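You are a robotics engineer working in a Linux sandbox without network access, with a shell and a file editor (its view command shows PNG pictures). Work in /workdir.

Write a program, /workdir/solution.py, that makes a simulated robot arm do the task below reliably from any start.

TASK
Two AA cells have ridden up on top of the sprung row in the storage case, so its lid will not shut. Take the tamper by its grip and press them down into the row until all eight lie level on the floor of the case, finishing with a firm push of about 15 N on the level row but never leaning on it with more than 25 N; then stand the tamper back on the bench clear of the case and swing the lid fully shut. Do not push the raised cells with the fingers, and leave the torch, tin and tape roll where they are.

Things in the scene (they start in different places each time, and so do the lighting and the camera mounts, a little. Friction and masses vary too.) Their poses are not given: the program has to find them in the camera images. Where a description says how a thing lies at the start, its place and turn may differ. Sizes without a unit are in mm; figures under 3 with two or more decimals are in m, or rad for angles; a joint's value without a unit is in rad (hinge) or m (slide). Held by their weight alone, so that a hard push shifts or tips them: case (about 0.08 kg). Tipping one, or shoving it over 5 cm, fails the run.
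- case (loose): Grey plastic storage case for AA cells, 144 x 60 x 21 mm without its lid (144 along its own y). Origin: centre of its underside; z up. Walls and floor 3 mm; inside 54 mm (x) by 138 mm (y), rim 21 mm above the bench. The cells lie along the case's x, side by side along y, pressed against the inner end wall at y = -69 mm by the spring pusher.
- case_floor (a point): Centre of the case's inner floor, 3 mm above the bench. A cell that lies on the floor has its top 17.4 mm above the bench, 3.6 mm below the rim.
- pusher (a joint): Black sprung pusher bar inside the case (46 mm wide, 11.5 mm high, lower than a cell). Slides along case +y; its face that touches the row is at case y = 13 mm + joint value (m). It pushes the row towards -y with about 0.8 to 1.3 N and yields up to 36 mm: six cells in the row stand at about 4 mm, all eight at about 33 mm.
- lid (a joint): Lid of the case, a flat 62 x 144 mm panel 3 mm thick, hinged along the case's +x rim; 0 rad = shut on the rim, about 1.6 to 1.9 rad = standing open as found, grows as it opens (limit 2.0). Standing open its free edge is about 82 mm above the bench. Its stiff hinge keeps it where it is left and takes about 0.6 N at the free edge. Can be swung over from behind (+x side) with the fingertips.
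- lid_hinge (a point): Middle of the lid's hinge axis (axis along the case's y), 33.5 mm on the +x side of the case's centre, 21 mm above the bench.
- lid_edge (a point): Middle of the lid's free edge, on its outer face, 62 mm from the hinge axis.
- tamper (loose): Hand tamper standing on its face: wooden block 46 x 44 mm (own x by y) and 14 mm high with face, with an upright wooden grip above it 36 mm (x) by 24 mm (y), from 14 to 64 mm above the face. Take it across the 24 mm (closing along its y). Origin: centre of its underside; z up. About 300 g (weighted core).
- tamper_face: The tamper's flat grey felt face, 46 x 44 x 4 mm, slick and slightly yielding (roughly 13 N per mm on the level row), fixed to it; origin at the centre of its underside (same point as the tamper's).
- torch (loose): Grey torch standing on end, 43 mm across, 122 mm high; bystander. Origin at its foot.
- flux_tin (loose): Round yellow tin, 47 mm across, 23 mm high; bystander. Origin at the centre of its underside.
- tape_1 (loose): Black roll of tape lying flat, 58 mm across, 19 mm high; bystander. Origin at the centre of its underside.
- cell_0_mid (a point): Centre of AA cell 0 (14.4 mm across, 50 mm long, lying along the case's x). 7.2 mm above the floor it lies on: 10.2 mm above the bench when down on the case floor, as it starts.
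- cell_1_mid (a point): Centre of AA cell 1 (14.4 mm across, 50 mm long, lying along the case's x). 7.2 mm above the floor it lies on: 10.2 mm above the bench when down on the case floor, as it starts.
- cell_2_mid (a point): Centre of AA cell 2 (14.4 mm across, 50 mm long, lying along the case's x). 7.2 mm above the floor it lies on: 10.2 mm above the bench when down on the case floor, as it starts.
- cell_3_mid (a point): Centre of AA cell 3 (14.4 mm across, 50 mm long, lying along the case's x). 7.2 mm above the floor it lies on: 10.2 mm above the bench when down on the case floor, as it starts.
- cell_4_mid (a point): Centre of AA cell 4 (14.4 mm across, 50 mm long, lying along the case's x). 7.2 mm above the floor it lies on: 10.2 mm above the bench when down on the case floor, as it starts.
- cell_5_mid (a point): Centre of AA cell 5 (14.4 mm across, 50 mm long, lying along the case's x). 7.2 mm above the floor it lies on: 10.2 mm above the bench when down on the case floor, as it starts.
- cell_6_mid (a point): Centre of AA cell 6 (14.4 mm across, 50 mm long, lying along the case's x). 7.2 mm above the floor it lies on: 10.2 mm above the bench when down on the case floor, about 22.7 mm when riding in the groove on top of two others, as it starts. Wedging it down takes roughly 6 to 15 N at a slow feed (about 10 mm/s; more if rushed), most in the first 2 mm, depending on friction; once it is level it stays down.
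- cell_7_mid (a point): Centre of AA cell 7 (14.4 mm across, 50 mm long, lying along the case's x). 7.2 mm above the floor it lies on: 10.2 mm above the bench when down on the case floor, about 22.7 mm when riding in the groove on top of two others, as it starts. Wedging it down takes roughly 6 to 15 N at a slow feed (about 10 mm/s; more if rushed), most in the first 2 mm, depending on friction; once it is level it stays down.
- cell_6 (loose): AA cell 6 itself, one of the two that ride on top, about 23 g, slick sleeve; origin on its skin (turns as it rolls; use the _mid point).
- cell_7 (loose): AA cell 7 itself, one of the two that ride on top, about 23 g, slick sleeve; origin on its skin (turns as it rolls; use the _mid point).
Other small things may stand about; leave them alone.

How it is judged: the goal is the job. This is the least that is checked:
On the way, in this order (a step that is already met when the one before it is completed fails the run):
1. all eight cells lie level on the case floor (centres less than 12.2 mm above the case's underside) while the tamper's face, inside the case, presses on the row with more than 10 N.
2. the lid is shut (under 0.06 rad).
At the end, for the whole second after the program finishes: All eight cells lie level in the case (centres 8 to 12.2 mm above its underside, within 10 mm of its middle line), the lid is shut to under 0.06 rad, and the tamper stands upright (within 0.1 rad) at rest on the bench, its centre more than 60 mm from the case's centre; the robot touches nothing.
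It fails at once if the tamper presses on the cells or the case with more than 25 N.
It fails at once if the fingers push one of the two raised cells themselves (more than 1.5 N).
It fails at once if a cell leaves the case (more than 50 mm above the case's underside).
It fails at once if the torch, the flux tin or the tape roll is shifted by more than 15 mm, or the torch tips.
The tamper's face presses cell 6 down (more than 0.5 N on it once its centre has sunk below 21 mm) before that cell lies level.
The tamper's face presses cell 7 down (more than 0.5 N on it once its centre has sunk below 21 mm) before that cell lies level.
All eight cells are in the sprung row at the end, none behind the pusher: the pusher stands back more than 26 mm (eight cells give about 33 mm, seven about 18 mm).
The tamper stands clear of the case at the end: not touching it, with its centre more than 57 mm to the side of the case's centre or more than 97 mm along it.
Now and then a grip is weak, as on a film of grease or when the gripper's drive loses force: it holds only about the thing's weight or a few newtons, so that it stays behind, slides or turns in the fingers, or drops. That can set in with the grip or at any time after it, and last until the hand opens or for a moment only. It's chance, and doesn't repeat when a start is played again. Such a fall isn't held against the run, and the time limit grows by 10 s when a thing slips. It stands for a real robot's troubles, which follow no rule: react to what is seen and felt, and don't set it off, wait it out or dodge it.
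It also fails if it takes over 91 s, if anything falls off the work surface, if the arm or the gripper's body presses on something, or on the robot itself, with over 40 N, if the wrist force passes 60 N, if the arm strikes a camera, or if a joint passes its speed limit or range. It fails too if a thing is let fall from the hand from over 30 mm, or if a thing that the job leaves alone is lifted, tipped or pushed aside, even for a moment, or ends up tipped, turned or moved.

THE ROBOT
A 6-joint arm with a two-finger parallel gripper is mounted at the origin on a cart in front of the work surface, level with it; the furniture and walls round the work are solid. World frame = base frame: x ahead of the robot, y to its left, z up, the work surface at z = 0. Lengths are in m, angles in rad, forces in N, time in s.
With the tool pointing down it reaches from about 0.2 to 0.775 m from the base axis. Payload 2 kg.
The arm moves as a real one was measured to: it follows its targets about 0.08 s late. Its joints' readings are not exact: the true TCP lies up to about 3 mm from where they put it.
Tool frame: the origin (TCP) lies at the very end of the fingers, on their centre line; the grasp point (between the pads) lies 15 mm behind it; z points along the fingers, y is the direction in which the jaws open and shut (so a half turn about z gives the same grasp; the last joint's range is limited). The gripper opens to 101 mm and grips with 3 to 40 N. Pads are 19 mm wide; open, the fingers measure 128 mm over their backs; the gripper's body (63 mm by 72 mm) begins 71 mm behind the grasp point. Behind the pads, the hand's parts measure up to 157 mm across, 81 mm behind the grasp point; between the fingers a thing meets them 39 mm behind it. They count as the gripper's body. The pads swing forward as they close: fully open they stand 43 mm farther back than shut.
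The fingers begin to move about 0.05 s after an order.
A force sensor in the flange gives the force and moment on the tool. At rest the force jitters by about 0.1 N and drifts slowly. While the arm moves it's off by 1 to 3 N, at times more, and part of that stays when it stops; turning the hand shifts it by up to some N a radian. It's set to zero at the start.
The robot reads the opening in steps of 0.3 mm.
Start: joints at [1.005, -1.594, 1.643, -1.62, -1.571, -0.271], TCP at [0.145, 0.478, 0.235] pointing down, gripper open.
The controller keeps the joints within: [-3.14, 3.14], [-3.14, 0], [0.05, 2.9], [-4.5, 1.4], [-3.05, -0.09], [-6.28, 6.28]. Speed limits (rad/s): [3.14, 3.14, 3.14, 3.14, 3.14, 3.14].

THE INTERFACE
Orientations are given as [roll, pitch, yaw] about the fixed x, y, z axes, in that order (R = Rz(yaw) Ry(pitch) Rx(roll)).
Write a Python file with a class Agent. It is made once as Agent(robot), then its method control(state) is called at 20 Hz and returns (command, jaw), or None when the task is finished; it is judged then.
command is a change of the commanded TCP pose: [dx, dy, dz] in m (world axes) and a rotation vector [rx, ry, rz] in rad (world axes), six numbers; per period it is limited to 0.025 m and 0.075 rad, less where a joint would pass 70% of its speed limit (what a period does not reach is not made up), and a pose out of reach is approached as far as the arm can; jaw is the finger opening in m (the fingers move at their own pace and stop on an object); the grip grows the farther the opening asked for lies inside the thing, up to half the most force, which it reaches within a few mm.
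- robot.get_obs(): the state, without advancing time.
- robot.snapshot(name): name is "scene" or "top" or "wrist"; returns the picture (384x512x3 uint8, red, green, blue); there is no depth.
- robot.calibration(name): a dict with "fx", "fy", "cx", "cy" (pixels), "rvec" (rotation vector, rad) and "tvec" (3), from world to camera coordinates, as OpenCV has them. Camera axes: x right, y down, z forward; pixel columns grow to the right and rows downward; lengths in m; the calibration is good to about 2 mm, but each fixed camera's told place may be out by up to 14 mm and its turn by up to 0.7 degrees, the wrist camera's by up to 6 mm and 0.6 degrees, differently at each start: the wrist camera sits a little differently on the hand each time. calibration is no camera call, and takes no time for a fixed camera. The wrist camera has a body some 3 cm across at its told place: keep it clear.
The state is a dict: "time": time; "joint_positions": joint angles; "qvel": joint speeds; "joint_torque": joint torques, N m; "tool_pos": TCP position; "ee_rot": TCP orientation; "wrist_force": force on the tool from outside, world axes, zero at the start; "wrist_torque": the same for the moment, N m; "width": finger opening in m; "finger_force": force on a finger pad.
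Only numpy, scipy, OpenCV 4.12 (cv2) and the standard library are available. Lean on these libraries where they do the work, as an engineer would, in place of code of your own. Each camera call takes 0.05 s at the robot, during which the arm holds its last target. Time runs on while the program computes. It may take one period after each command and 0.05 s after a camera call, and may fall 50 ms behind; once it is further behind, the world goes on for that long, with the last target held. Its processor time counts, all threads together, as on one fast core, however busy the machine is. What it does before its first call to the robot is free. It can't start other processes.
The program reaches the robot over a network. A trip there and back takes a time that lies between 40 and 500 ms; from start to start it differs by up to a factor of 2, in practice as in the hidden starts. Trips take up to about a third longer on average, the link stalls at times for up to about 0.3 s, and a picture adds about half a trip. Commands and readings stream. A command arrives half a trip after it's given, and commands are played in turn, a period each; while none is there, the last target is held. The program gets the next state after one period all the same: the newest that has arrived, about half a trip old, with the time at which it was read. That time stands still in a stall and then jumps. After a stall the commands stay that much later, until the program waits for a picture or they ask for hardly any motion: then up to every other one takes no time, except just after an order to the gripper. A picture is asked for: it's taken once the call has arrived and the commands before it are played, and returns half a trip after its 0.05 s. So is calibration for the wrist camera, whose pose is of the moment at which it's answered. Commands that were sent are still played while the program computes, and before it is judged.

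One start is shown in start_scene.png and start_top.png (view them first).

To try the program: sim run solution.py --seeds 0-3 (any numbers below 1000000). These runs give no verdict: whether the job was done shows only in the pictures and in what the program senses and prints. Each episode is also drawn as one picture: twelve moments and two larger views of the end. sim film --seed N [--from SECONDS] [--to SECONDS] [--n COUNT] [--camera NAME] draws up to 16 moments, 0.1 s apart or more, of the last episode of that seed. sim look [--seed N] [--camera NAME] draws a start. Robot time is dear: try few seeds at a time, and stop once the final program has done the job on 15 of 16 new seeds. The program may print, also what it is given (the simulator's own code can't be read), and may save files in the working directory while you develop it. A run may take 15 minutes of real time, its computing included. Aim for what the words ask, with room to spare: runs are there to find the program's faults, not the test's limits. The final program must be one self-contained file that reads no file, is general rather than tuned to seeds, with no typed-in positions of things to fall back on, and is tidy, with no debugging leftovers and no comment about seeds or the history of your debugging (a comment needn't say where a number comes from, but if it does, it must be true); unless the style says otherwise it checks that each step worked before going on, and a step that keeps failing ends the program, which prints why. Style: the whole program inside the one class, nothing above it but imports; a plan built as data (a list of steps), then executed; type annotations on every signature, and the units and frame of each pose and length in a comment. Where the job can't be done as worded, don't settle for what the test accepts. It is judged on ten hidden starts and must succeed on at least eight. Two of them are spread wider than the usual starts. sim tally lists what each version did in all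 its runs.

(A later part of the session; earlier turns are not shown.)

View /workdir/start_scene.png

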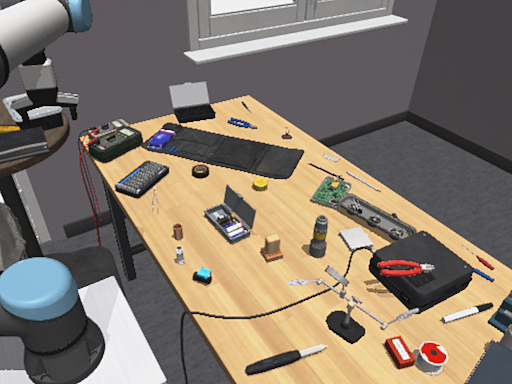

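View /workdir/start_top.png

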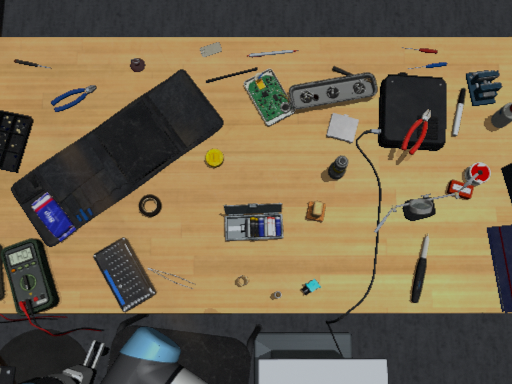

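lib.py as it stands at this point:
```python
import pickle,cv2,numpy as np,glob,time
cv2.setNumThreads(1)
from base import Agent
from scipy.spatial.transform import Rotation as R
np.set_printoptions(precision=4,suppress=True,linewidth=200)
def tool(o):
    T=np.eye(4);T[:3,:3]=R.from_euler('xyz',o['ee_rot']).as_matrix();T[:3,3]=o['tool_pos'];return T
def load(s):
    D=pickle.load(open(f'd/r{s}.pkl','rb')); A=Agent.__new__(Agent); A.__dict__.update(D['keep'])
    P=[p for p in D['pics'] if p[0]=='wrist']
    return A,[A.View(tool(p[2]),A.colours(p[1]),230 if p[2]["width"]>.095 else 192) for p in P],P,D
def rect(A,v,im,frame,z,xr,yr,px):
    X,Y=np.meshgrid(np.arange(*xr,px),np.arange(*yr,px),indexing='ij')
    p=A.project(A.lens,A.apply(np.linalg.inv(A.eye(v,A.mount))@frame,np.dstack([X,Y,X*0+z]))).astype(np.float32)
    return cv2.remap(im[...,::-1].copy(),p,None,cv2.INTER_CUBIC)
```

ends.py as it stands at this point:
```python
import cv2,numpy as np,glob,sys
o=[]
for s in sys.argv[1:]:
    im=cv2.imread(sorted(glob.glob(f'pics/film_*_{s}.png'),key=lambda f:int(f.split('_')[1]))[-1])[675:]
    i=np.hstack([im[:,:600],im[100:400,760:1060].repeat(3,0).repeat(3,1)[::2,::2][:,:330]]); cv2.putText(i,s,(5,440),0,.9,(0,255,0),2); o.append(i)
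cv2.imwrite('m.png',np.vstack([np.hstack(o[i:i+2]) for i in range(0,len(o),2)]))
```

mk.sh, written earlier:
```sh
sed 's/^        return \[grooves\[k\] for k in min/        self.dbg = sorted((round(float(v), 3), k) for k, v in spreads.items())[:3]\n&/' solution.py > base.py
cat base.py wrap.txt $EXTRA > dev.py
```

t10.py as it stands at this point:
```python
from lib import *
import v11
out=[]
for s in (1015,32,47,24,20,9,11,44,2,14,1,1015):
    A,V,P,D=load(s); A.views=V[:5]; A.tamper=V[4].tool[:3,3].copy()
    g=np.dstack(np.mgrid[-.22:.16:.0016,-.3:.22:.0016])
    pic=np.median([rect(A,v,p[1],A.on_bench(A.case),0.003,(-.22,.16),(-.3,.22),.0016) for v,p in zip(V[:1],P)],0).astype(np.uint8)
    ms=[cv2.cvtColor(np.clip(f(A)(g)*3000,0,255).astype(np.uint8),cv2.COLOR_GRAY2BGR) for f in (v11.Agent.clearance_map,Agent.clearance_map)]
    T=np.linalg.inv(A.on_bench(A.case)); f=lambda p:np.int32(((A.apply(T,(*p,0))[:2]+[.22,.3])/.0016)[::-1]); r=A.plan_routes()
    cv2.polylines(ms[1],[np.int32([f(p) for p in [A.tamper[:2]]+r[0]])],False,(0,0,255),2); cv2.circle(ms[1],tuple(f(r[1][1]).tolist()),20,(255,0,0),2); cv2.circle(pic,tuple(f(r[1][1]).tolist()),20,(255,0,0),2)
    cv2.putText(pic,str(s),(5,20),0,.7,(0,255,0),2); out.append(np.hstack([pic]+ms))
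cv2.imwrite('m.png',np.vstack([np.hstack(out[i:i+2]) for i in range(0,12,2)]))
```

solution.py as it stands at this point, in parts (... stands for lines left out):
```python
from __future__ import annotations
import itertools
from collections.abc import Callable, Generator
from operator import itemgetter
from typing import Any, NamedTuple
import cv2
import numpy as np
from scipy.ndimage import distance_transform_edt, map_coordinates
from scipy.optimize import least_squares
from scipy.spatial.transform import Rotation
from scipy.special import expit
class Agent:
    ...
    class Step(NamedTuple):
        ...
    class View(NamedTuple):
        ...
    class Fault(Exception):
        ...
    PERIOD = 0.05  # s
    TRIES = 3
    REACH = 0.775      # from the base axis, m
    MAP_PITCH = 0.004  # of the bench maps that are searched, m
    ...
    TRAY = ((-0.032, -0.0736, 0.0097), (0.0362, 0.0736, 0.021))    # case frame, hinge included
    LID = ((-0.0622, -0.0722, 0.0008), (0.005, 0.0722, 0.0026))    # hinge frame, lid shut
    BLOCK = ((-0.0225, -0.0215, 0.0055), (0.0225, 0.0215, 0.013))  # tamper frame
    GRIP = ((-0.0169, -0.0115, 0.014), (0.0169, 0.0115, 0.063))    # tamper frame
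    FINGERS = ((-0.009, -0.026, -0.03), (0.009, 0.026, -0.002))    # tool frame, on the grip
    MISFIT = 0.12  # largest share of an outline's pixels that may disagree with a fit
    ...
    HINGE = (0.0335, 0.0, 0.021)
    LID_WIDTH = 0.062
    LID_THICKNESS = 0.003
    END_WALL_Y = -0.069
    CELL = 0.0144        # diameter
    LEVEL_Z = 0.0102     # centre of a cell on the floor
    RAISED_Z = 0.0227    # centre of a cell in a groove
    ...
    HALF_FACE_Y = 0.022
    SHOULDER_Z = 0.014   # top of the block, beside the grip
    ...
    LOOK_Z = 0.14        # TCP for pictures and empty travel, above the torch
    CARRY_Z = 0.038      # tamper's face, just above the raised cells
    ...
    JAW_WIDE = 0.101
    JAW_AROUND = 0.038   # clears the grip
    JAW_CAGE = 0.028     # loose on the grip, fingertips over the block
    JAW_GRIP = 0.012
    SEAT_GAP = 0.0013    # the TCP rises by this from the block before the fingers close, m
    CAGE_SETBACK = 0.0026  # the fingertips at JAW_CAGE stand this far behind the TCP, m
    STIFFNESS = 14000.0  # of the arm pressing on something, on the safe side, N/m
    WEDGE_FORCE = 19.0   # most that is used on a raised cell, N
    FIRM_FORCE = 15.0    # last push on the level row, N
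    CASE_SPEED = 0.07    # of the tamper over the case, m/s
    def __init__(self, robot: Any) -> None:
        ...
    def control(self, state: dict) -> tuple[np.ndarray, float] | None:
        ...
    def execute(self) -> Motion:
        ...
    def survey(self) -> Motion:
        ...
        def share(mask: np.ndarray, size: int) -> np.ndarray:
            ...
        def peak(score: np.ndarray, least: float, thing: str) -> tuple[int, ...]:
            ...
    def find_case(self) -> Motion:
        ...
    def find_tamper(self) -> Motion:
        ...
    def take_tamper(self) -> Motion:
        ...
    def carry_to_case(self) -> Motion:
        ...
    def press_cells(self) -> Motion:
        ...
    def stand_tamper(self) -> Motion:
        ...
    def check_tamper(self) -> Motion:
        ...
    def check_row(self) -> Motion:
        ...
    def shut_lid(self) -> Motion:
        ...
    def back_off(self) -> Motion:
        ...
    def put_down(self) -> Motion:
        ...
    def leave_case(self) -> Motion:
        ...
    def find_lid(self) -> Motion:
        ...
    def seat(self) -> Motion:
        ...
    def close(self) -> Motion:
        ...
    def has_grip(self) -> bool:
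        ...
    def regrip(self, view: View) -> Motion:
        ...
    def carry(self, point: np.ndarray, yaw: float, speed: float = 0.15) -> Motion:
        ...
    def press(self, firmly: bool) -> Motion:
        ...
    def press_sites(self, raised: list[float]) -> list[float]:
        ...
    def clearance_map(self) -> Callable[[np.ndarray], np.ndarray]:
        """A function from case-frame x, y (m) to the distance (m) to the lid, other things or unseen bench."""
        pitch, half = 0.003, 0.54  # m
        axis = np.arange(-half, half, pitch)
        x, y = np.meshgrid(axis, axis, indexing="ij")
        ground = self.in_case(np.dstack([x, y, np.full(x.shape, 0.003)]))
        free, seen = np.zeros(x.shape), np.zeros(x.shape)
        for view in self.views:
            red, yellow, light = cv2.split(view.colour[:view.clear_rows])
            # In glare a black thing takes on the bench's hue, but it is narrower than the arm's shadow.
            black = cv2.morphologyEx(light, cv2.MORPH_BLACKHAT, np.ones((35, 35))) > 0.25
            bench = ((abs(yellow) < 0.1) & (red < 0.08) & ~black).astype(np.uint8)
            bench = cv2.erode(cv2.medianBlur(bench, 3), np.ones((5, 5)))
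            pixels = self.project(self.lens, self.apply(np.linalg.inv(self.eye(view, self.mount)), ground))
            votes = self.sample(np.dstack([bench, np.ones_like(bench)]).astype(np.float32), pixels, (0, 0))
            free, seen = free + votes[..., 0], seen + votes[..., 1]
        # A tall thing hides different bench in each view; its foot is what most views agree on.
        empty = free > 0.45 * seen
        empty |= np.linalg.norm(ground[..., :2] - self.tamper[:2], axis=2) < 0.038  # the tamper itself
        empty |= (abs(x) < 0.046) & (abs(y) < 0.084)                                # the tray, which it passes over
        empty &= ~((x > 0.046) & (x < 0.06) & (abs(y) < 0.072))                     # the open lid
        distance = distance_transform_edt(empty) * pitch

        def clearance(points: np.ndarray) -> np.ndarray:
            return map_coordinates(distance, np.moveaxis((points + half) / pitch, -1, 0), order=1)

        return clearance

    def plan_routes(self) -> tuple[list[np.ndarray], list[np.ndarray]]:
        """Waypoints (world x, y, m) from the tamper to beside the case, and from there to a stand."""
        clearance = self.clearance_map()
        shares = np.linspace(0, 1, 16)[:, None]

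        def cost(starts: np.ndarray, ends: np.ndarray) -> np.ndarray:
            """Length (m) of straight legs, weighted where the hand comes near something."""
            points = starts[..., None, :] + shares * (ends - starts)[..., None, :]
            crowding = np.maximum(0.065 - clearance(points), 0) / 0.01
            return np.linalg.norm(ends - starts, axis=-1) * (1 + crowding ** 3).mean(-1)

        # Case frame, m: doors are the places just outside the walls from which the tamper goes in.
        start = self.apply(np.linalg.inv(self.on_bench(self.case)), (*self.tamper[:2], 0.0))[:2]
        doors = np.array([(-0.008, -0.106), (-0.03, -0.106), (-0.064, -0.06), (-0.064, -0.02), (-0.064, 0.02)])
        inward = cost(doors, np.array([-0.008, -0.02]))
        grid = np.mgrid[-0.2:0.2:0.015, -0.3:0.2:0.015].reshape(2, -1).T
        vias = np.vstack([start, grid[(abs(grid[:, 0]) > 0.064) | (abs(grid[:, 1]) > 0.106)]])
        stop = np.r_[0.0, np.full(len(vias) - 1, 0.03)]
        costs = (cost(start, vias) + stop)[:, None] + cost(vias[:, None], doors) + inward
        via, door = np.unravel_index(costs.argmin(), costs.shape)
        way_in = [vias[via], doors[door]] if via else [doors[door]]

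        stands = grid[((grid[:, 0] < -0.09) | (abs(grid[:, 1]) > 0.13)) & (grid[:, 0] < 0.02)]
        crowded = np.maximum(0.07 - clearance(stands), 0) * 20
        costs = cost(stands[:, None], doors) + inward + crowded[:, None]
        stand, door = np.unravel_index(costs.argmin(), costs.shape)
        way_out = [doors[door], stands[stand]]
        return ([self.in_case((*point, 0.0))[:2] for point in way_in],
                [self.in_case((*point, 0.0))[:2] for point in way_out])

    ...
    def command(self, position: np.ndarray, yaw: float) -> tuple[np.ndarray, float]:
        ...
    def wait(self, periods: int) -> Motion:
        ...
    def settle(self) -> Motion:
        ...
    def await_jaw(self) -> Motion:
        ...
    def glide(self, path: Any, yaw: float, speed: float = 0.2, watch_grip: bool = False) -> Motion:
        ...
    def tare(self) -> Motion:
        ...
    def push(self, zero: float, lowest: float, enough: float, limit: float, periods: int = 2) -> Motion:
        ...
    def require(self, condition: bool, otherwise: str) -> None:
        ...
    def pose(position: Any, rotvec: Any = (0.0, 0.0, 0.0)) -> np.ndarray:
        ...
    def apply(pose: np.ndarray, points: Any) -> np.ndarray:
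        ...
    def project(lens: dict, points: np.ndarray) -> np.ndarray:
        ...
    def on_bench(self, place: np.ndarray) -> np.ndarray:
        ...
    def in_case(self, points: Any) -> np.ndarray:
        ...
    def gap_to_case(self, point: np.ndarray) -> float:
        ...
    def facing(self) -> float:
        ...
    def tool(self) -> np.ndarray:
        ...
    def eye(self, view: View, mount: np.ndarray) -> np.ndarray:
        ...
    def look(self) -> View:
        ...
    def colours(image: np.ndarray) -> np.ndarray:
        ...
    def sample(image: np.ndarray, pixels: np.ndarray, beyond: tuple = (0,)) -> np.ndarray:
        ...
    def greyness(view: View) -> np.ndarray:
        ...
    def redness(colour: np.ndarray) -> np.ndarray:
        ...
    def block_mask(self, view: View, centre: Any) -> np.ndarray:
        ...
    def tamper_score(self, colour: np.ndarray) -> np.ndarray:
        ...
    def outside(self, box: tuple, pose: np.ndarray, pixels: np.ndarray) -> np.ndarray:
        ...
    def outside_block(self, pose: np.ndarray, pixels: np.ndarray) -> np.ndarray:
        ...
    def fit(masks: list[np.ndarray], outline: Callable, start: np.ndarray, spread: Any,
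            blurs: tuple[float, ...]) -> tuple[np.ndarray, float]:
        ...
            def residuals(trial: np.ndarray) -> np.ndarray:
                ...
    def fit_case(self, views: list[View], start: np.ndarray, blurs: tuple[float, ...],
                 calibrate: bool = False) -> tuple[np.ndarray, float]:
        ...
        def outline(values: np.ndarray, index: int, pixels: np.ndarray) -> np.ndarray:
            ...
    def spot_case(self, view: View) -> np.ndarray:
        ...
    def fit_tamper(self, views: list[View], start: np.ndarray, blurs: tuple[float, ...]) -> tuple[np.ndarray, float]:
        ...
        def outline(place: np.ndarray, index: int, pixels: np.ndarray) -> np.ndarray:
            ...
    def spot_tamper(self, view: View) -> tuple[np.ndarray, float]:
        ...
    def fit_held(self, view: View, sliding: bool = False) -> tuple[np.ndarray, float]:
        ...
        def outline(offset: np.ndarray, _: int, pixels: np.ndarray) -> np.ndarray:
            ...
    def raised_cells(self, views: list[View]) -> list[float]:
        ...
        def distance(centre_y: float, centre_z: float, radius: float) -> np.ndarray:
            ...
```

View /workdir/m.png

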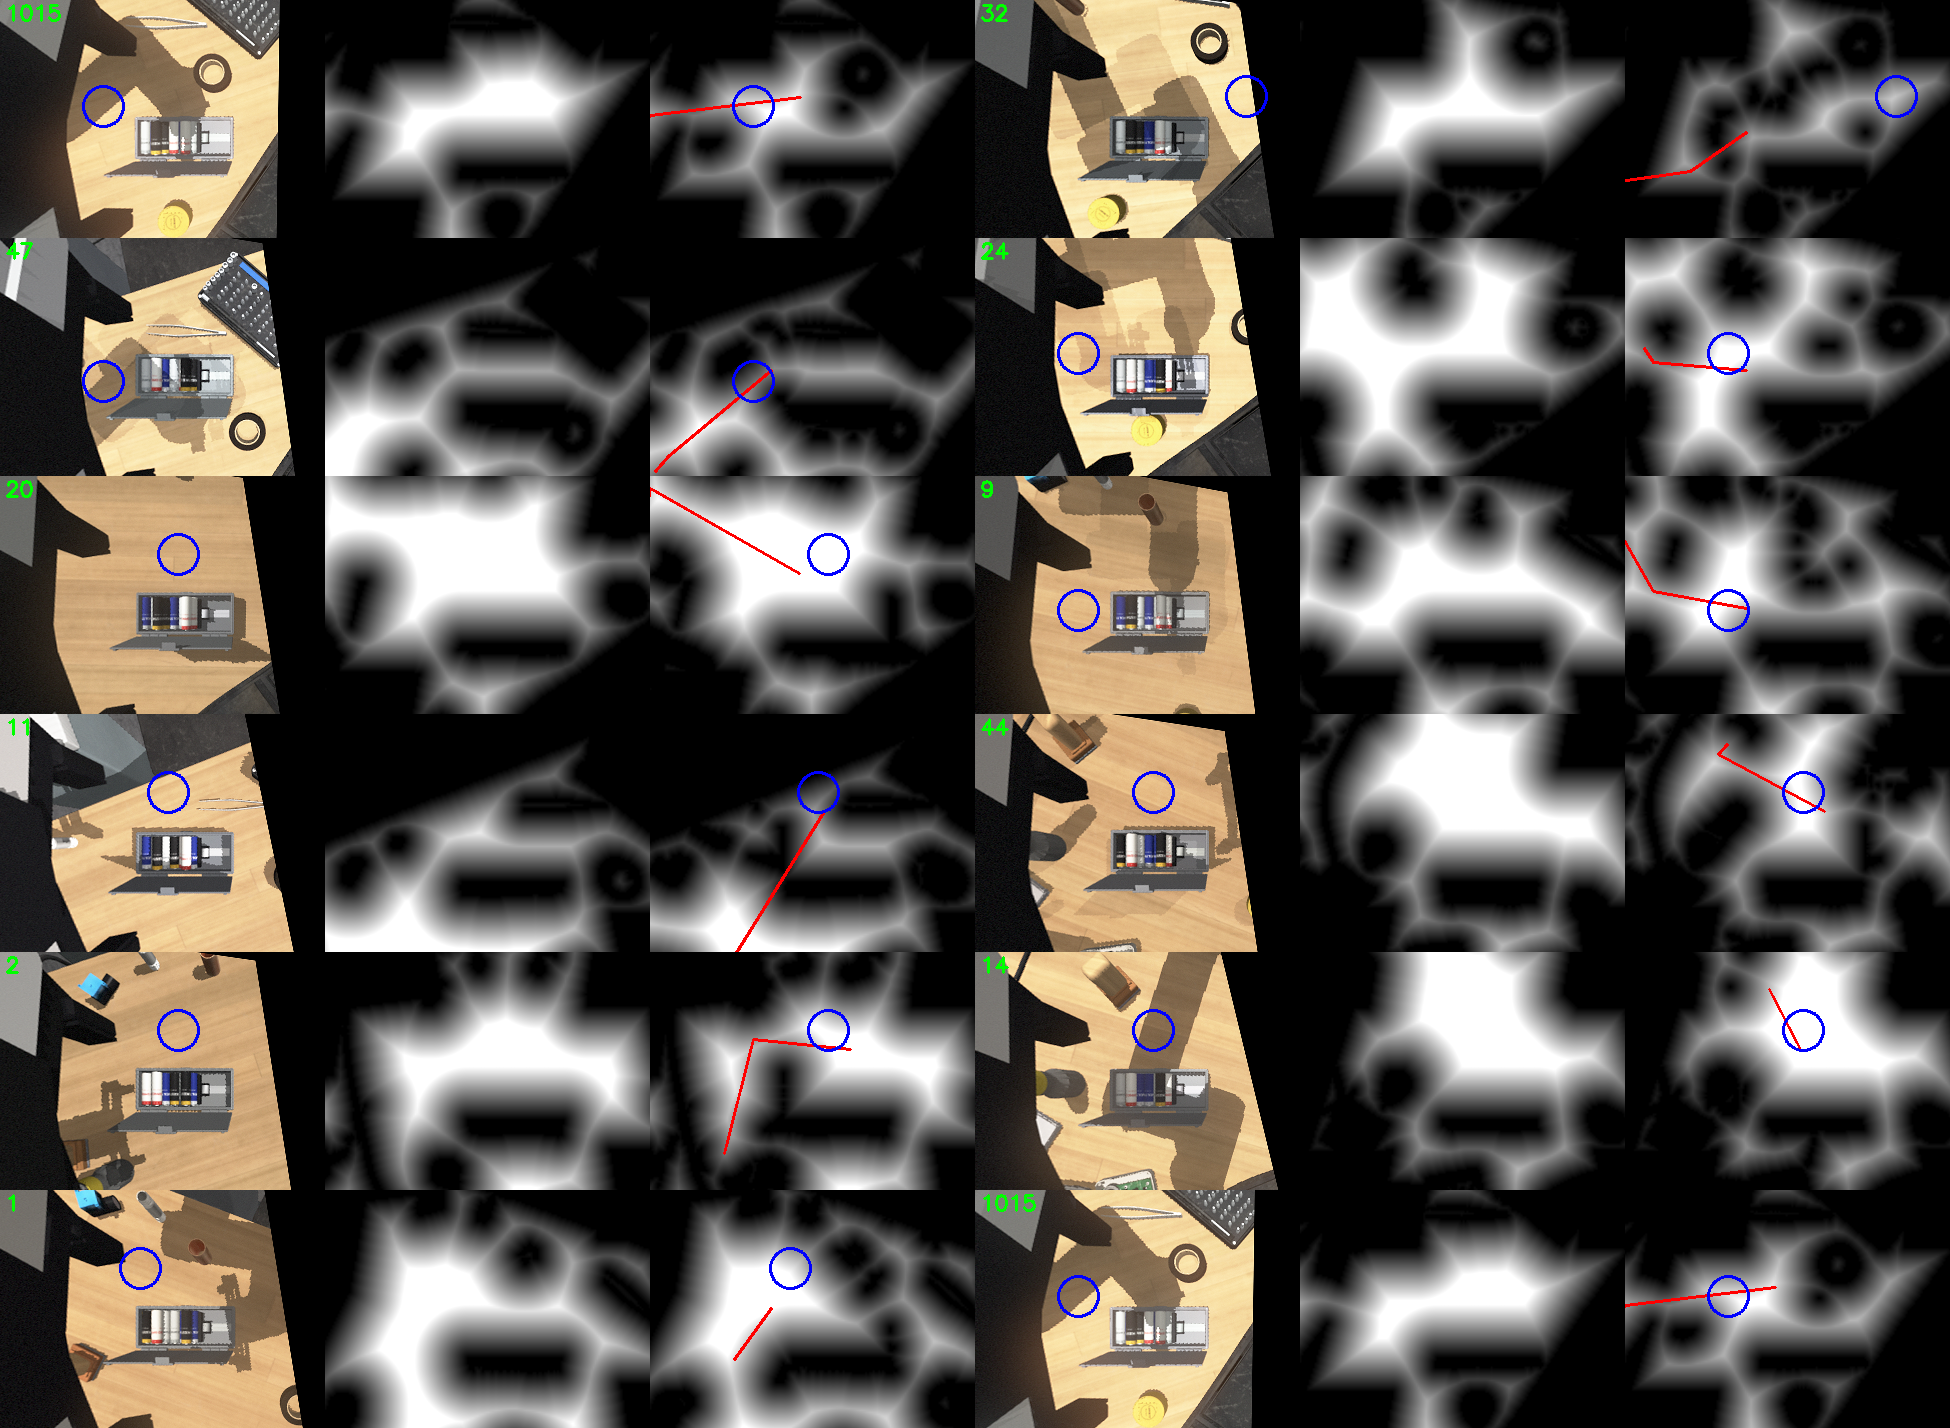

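```bash
cd /workdir; python3 - <<'E'
s=open('solution.py').read()
a=s.index("        free, seen = np.zeros(x.shape)"); b=s.index("        empty |= np.linalg.norm(ground")
s=s[:a]+'''        votes = np.zeros(x.shape + (3,), np.float32)
        for view in self.views:
            red, yellow, light = cv2.split(view.colour[:view.clear_rows])
            bench = ((abs(yellow) < 0.1) & (red < 0.08)).astype(np.uint8)
            bench = cv2.erode(cv2.medianBlur(bench, 3), np.ones((5, 5)))
            dark = cv2.morphologyEx(light, cv2.MORPH_BLACKHAT, np.ones((35, 35))) > 0.25
            pixels = self.project(self.lens, self.apply(np.linalg.inv(self.eye(view, self.mount)), ground))
            votes += self.sample(np.dstack([bench, dark, np.ones_like(bench)]).astype(np.float32), pixels, (0, 0, 0))
        free, dark, seen = cv2.split(votes)
        # A tall thing hides different bench in each view; its foot is what most views agree on.
        empty = free > 0.45 * seen
        # In glare the tape roll takes on the bench's hue, so it is sought by its shape: a dark ring.
        radius = np.hypot(*np.mgrid[-16:17, -16:17]) * pitch
        ring, around = (radius > 0.02) & (radius < 0.028), (radius > 0.038) & (radius < 0.047)
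        likeness = cv2.filter2D(dark / np.maximum(seen, 1), -1, ring / ring.sum() - around / around.sum())
        empty &= cv2.dilate((likeness > 0.4).astype(np.uint8), (radius < 0.029).astype(np.uint8)) == 0
'''+s[b:]
a='''            return np.linalg.norm(ends - starts, axis=-1) * (1 + crowding ** 3).mean(-1)
'''
assert a in s
s=s.replace(a,'''            at_lid = (abs(points[..., 0] - 0.047) < 0.047) & (abs(points[..., 1]) < 0.104)
            return np.linalg.norm(ends - starts, axis=-1) * (1 + crowding ** 3 + 5000 * at_lid).mean(-1)
''')
open('solution.py','w').write(s)
E
. ./mk.sh; sed -i 's/^        empty &= cv2.dilate((likeness/        self.like=likeness\n&/' base.py
sed -i 's/^    cv2.putText(pic/    X,Y=np.mgrid[-.54:.54:.003,-.54:.54:.003]; L=A.like.copy(); o=[]\n    for k in range(3): j=np.unravel_index(L.argmax(),L.shape); o.append((round(float(L[j]),2),int(X[j]*1e3),int(Y[j]*1e3))); L[np.hypot(X-X[j],Y-Y[j])<.06]=-1\n    print(s,o)\n&/' t10.py; python3 t10.py
```

View /workdir/m.png

```text
1015 [(0.89, -102, 41), (0.65, -240, 18), (0.55, -162, 110)]
32 [(0.91, -147, 74), (0.59, -249, 117), (0.56, 92, -459)]
47 [(0.8, 89, 95), (0.59, 156, -288), (0.55, -78, 176)]
24 [(0.91, -78, 144), (0.55, -42, -261), (0.53, -270, -267)]
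20 [(0.64, -3, -48), (0.62, -60, -522), (0.54, 47, -309)]
9 [(0.91, 41, 197), (0.61, -162, -330), (0.53, 62, -288)]
11 [(0.8, 44, 173), (0.61, 345, -249), (0.59, 408, -219)]
44 [(0.66, -177, -129), (0.54, -81, -327), (0.5, 80, 162)]
2 [(0.64, 282, -201), (0.52, 126, -318), (0.49, 288, -300)]
14 [(0.55, 30, -222), (0.55, -159, -69), (0.47, -3, 0)]
1 [(0.63, 53, -165), (0.51, 123, 173), (0.45, 218, 6)]
1015 [(0.89, -102, 41), (0.65, -240, 18), (0.55, -162, 110)]
```

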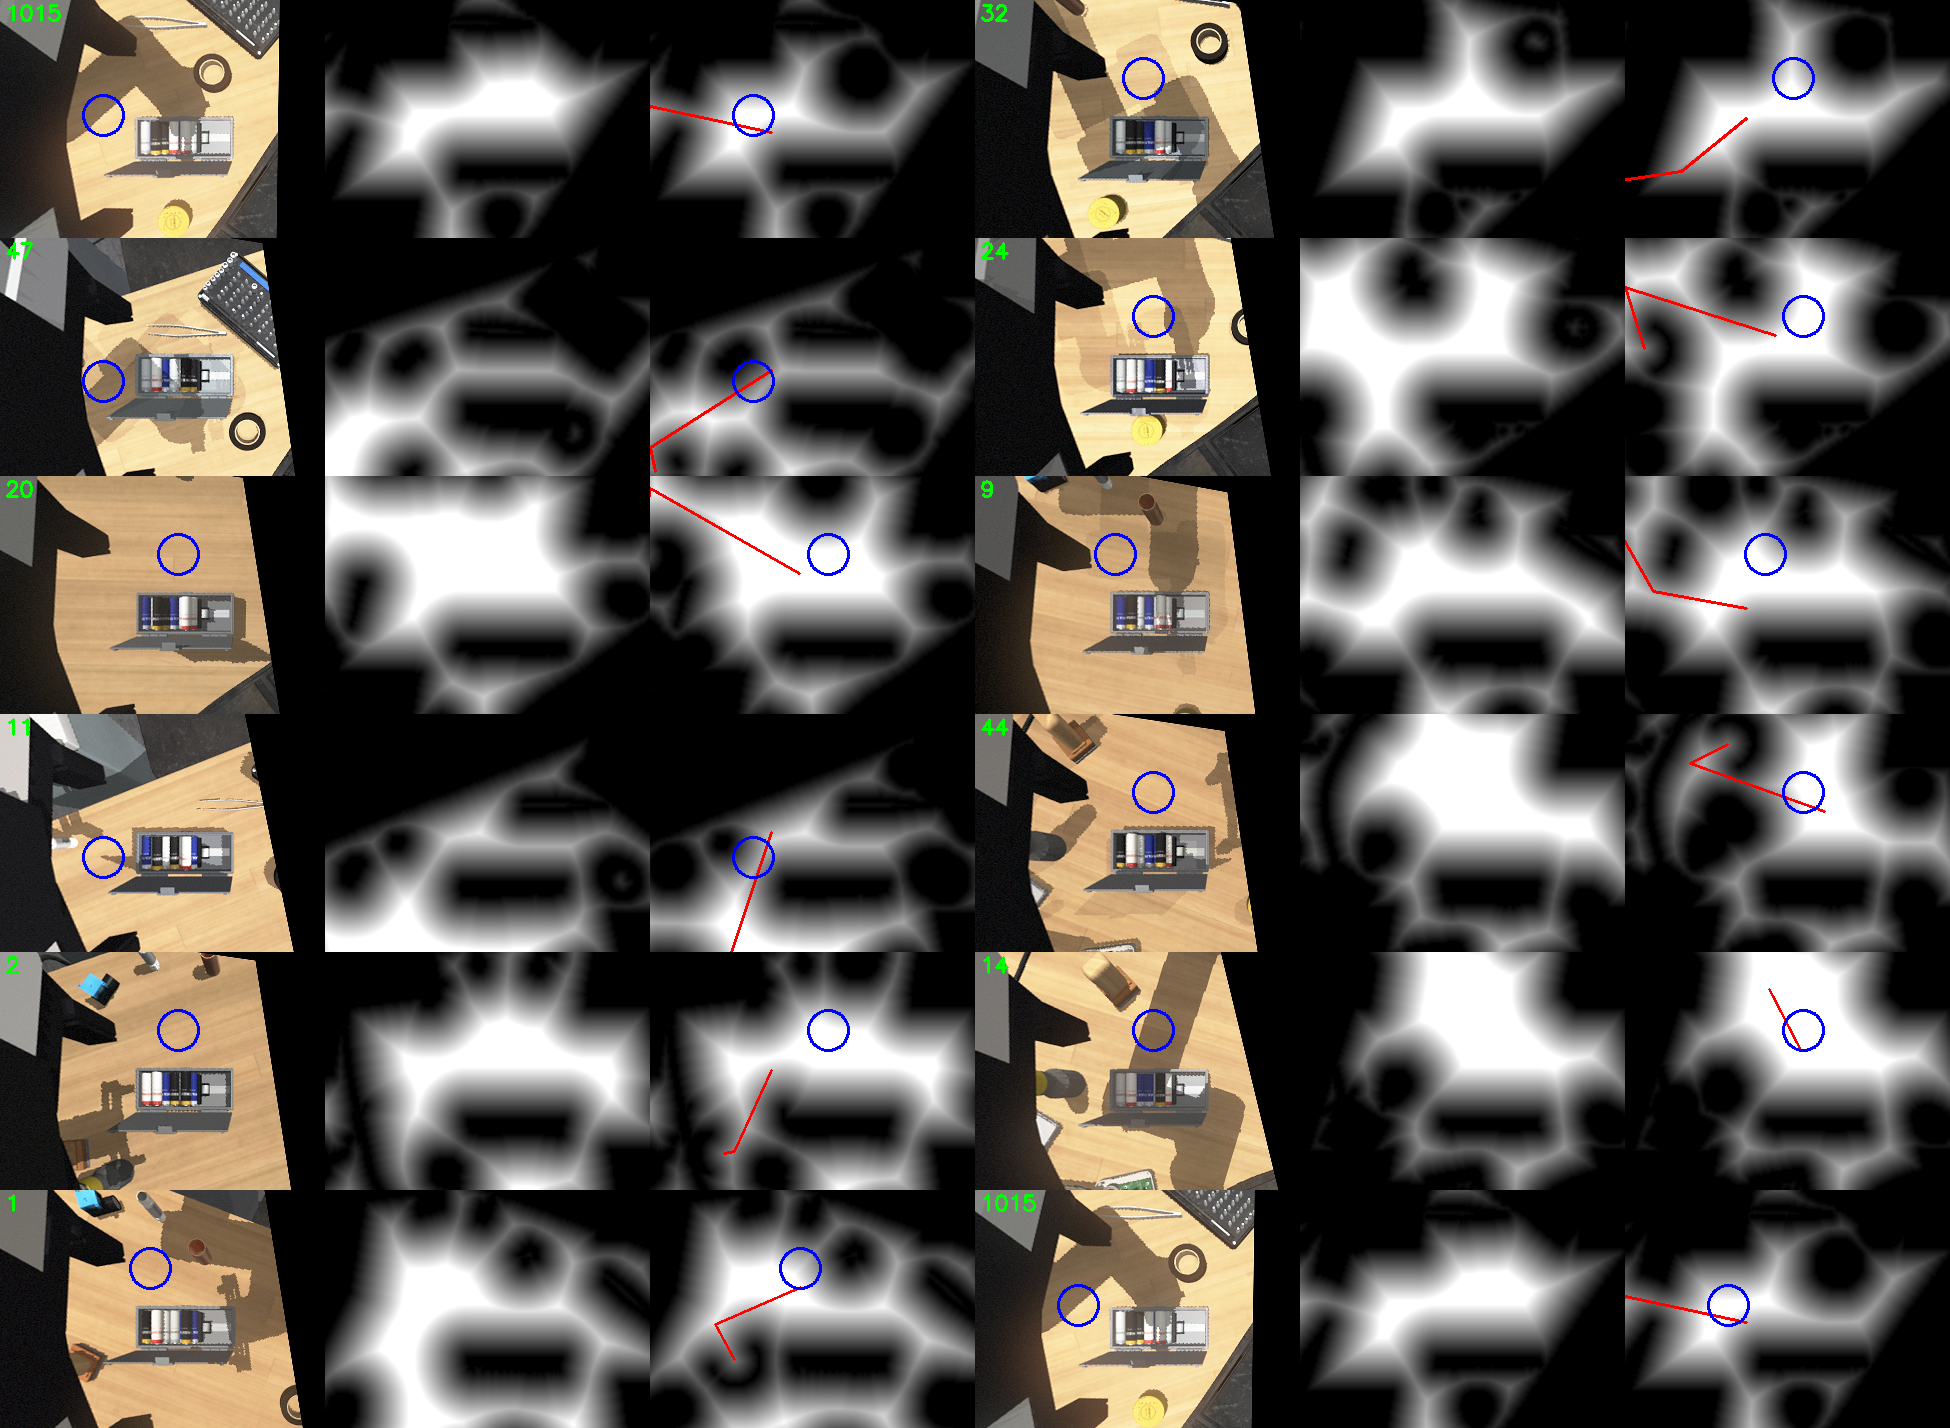

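```bash
cd /workdir; python3 - <<'E'
s=open('solution.py').read()
a=s.index("        empty &= cv2.dilate((likeness"); b=s.index("        distance = distance_transform_edt")
s=s[:a]+'''        tamper = np.linalg.norm(ground[..., :2] - self.tamper[:2], axis=2) < 0.038
        tray = (abs(x) < 0.046) & (abs(y) < 0.084)
        likeness[tamper | tray | (np.hypot(x, y) > 0.25)] = 0
        if likeness.max() > 0.6:
            empty &= np.hypot(x - x.flat[likeness.argmax()], y - y.flat[likeness.argmax()]) > 0.032
        empty |= tamper | tray
        empty &= ~((x > 0.046) & (x < 0.06) & (abs(y) < 0.072))  # the open lid
'''+s[b:]
open('solution.py','w').write(s)
E
. ./mk.sh; sed -i 's/^        if likeness.max() > 0.6/        self.like=likeness\n&/' base.py; python3 t10.py; awk 'length>120' solution.py
```

View /workdir/m.png

```text
1015 [(0.89, -102, 41), (0.65, -240, 18), (0.55, -162, 110)]
32 [(0.91, -147, 74), (0.42, 68, 221), (0.35, 110, 86)]
47 [(0.8, 89, 95), (0.55, -78, 176), (0.46, -120, 50)]
24 [(0.91, -78, 144), (0.39, 71, 156), (0.38, -162, -108)]
20 [(0.42, 206, -105), (0.41, -216, -27), (0.41, 65, 234)]
9 [(0.91, 41, 197), (0.43, 209, 117), (0.37, 170, 38)]
11 [(0.8, 44, 173), (0.55, -72, 206), (0.52, 206, 110)]
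44 [(0.5, 80, 162), (0.49, 197, -66), (0.41, -15, -168)]
2 [(0.45, -210, 33), (0.39, -219, -75), (0.35, 101, -219)]
14 [(0.55, 30, -222), (0.44, 212, -57), (0.43, 3, -147)]
1 [(0.51, 123, 173), (0.45, 218, 6), (0.35, -210, -132)]
1015 [(0.89, -102, 41), (0.65, -240, 18), (0.55, -162, 110)]
```

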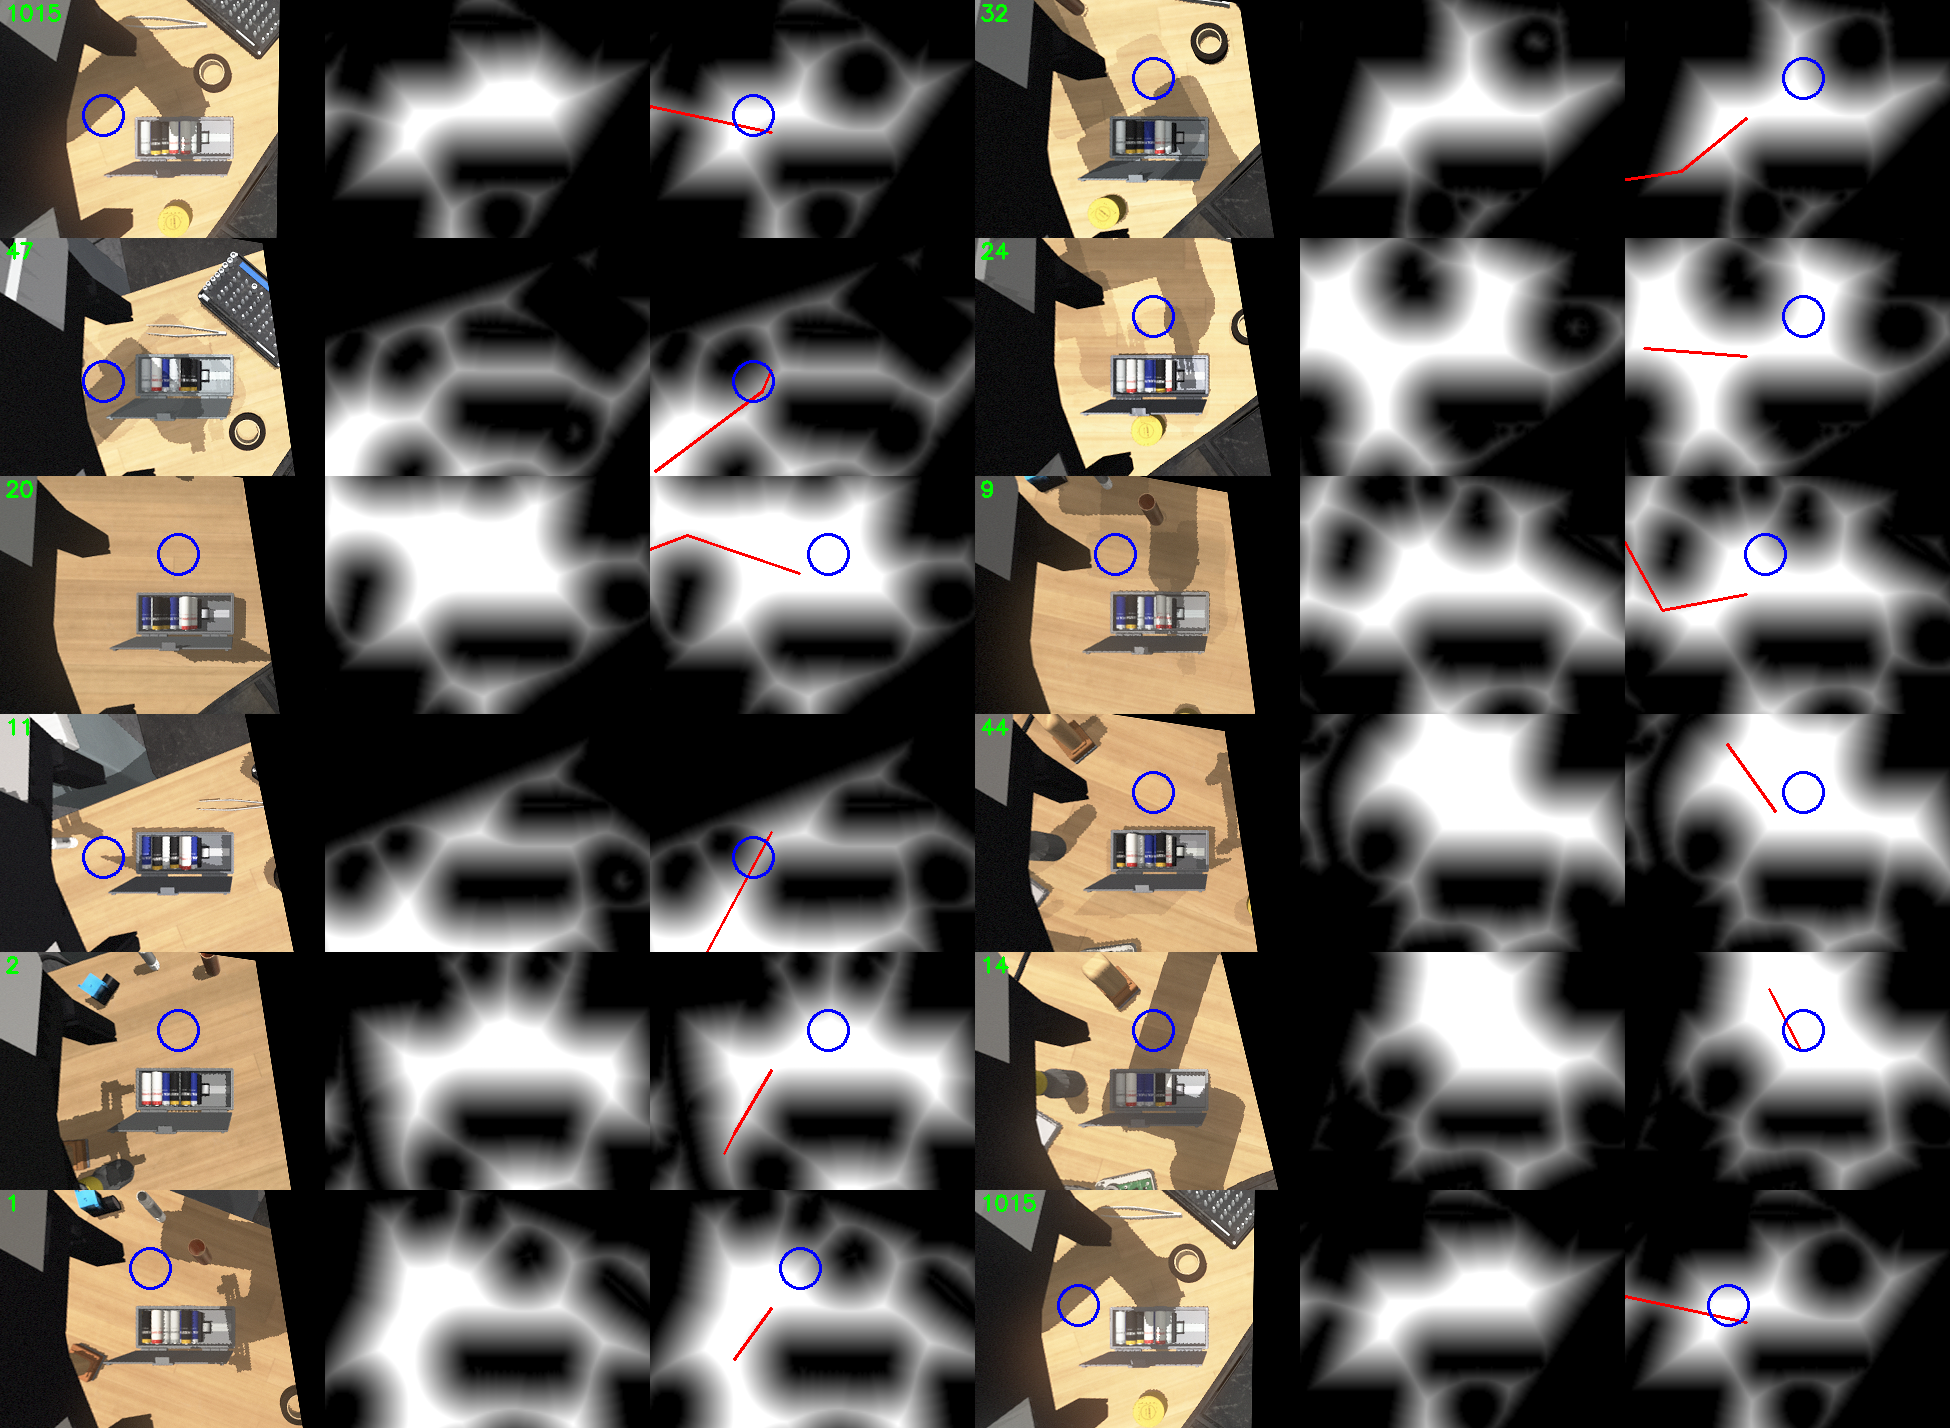

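```bash
cd /workdir; python3 - <<'E'
s=open('solution.py').read()
a="grid[((grid[:, 0] < -0.09) | (abs(grid[:, 1]) > 0.13)) & (grid[:, 0] < 0.02)]"
assert a in s; open('solution.py','w').write(s.replace(a,"grid[(grid[:, 0] < -0.09) | (abs(grid[:, 1]) > 0.13)]"))
E
. ./mk.sh; python3 - <<'E'
from lib import *
for s in (1015,32,47,24,20,9,11,44,2,14,1):
    A,V,P,D=load(s); A.views=V[:5]; A.tamper=V[4].tool[:3,3].copy(); T=np.linalg.inv(A.on_bench(A.case)); c=A.clearance_map()
    p=np.array([A.apply(T,(*q,0))[:2] for q in A.plan_routes()[1]]); print(s,(p*1e3).round().tolist(),'stand %.0f leg min %.0f'%(c(p)[1]*1e3,c(np.linspace(p[0],p[1],20)).min()*1e3))
E
sim run solution.py --seeds 1015 | grep -v drawn; sim run solution.py --seeds 47 | grep -v drawn; sim tally | tail -1; python3 ends.py 1015 47
```

View /workdir/m.png

```text
1015 [[-30.0, -106.0], [-35.0, -135.0]] stand 94 leg min 82
32 [[-64.0, -20.0], [-95.0, -15.0]] stand 73 leg min 73
47 [[-8.0, -106.0], [70.0, -150.0]] stand 77 leg min 46
24 [[-64.0, -20.0], [-95.0, -15.0]] stand 95 leg min 95
20 [[-64.0, -20.0], [-95.0, -15.0]] stand 137 leg min 112
9 [[-64.0, -60.0], [-95.0, -75.0]] stand 77 leg min 77
11 [[-30.0, -106.0], [85.0, -165.0]] stand 85 leg min 54
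44 [[-64.0, -20.0], [-95.0, -15.0]] stand 139 leg min 112
2 [[-64.0, -20.0], [-95.0, -15.0]] stand 101 leg min 101
14 [[-64.0, -20.0], [-95.0, -15.0]] stand 133 leg min 112
1 [[-64.0, -60.0], [-95.0, -60.0]] stand 72 leg min 72
seed 1015: ran (57.17 s, 0.88 s of it while the program computed)
  peaks (forces smoothed over 0.04 s; joint_speed as a share of its limit): {'wrist_N': 11.92, 'joint_speed': 0.45}
  printed:
    Done: the row is level, the tamper stands aside and the lid is shut.
1 run
seed 47: ran (57.3 s, 0.72 s of it while the program computed)
  peaks (forces smoothed over 0.04 s; joint_speed as a share of its limit): {'wrist_N': 12.24, 'joint_speed': 0.44}
  printed:
    Done: the row is level, the tamper stands aside and the lid is shut.
1 run
version 13, solution.py as it stands: 2 runs, on seeds 47,1015; peak wrist force 12 N, highest fall 0 mm, largest shift of a thing to be left alone 0 mm
```

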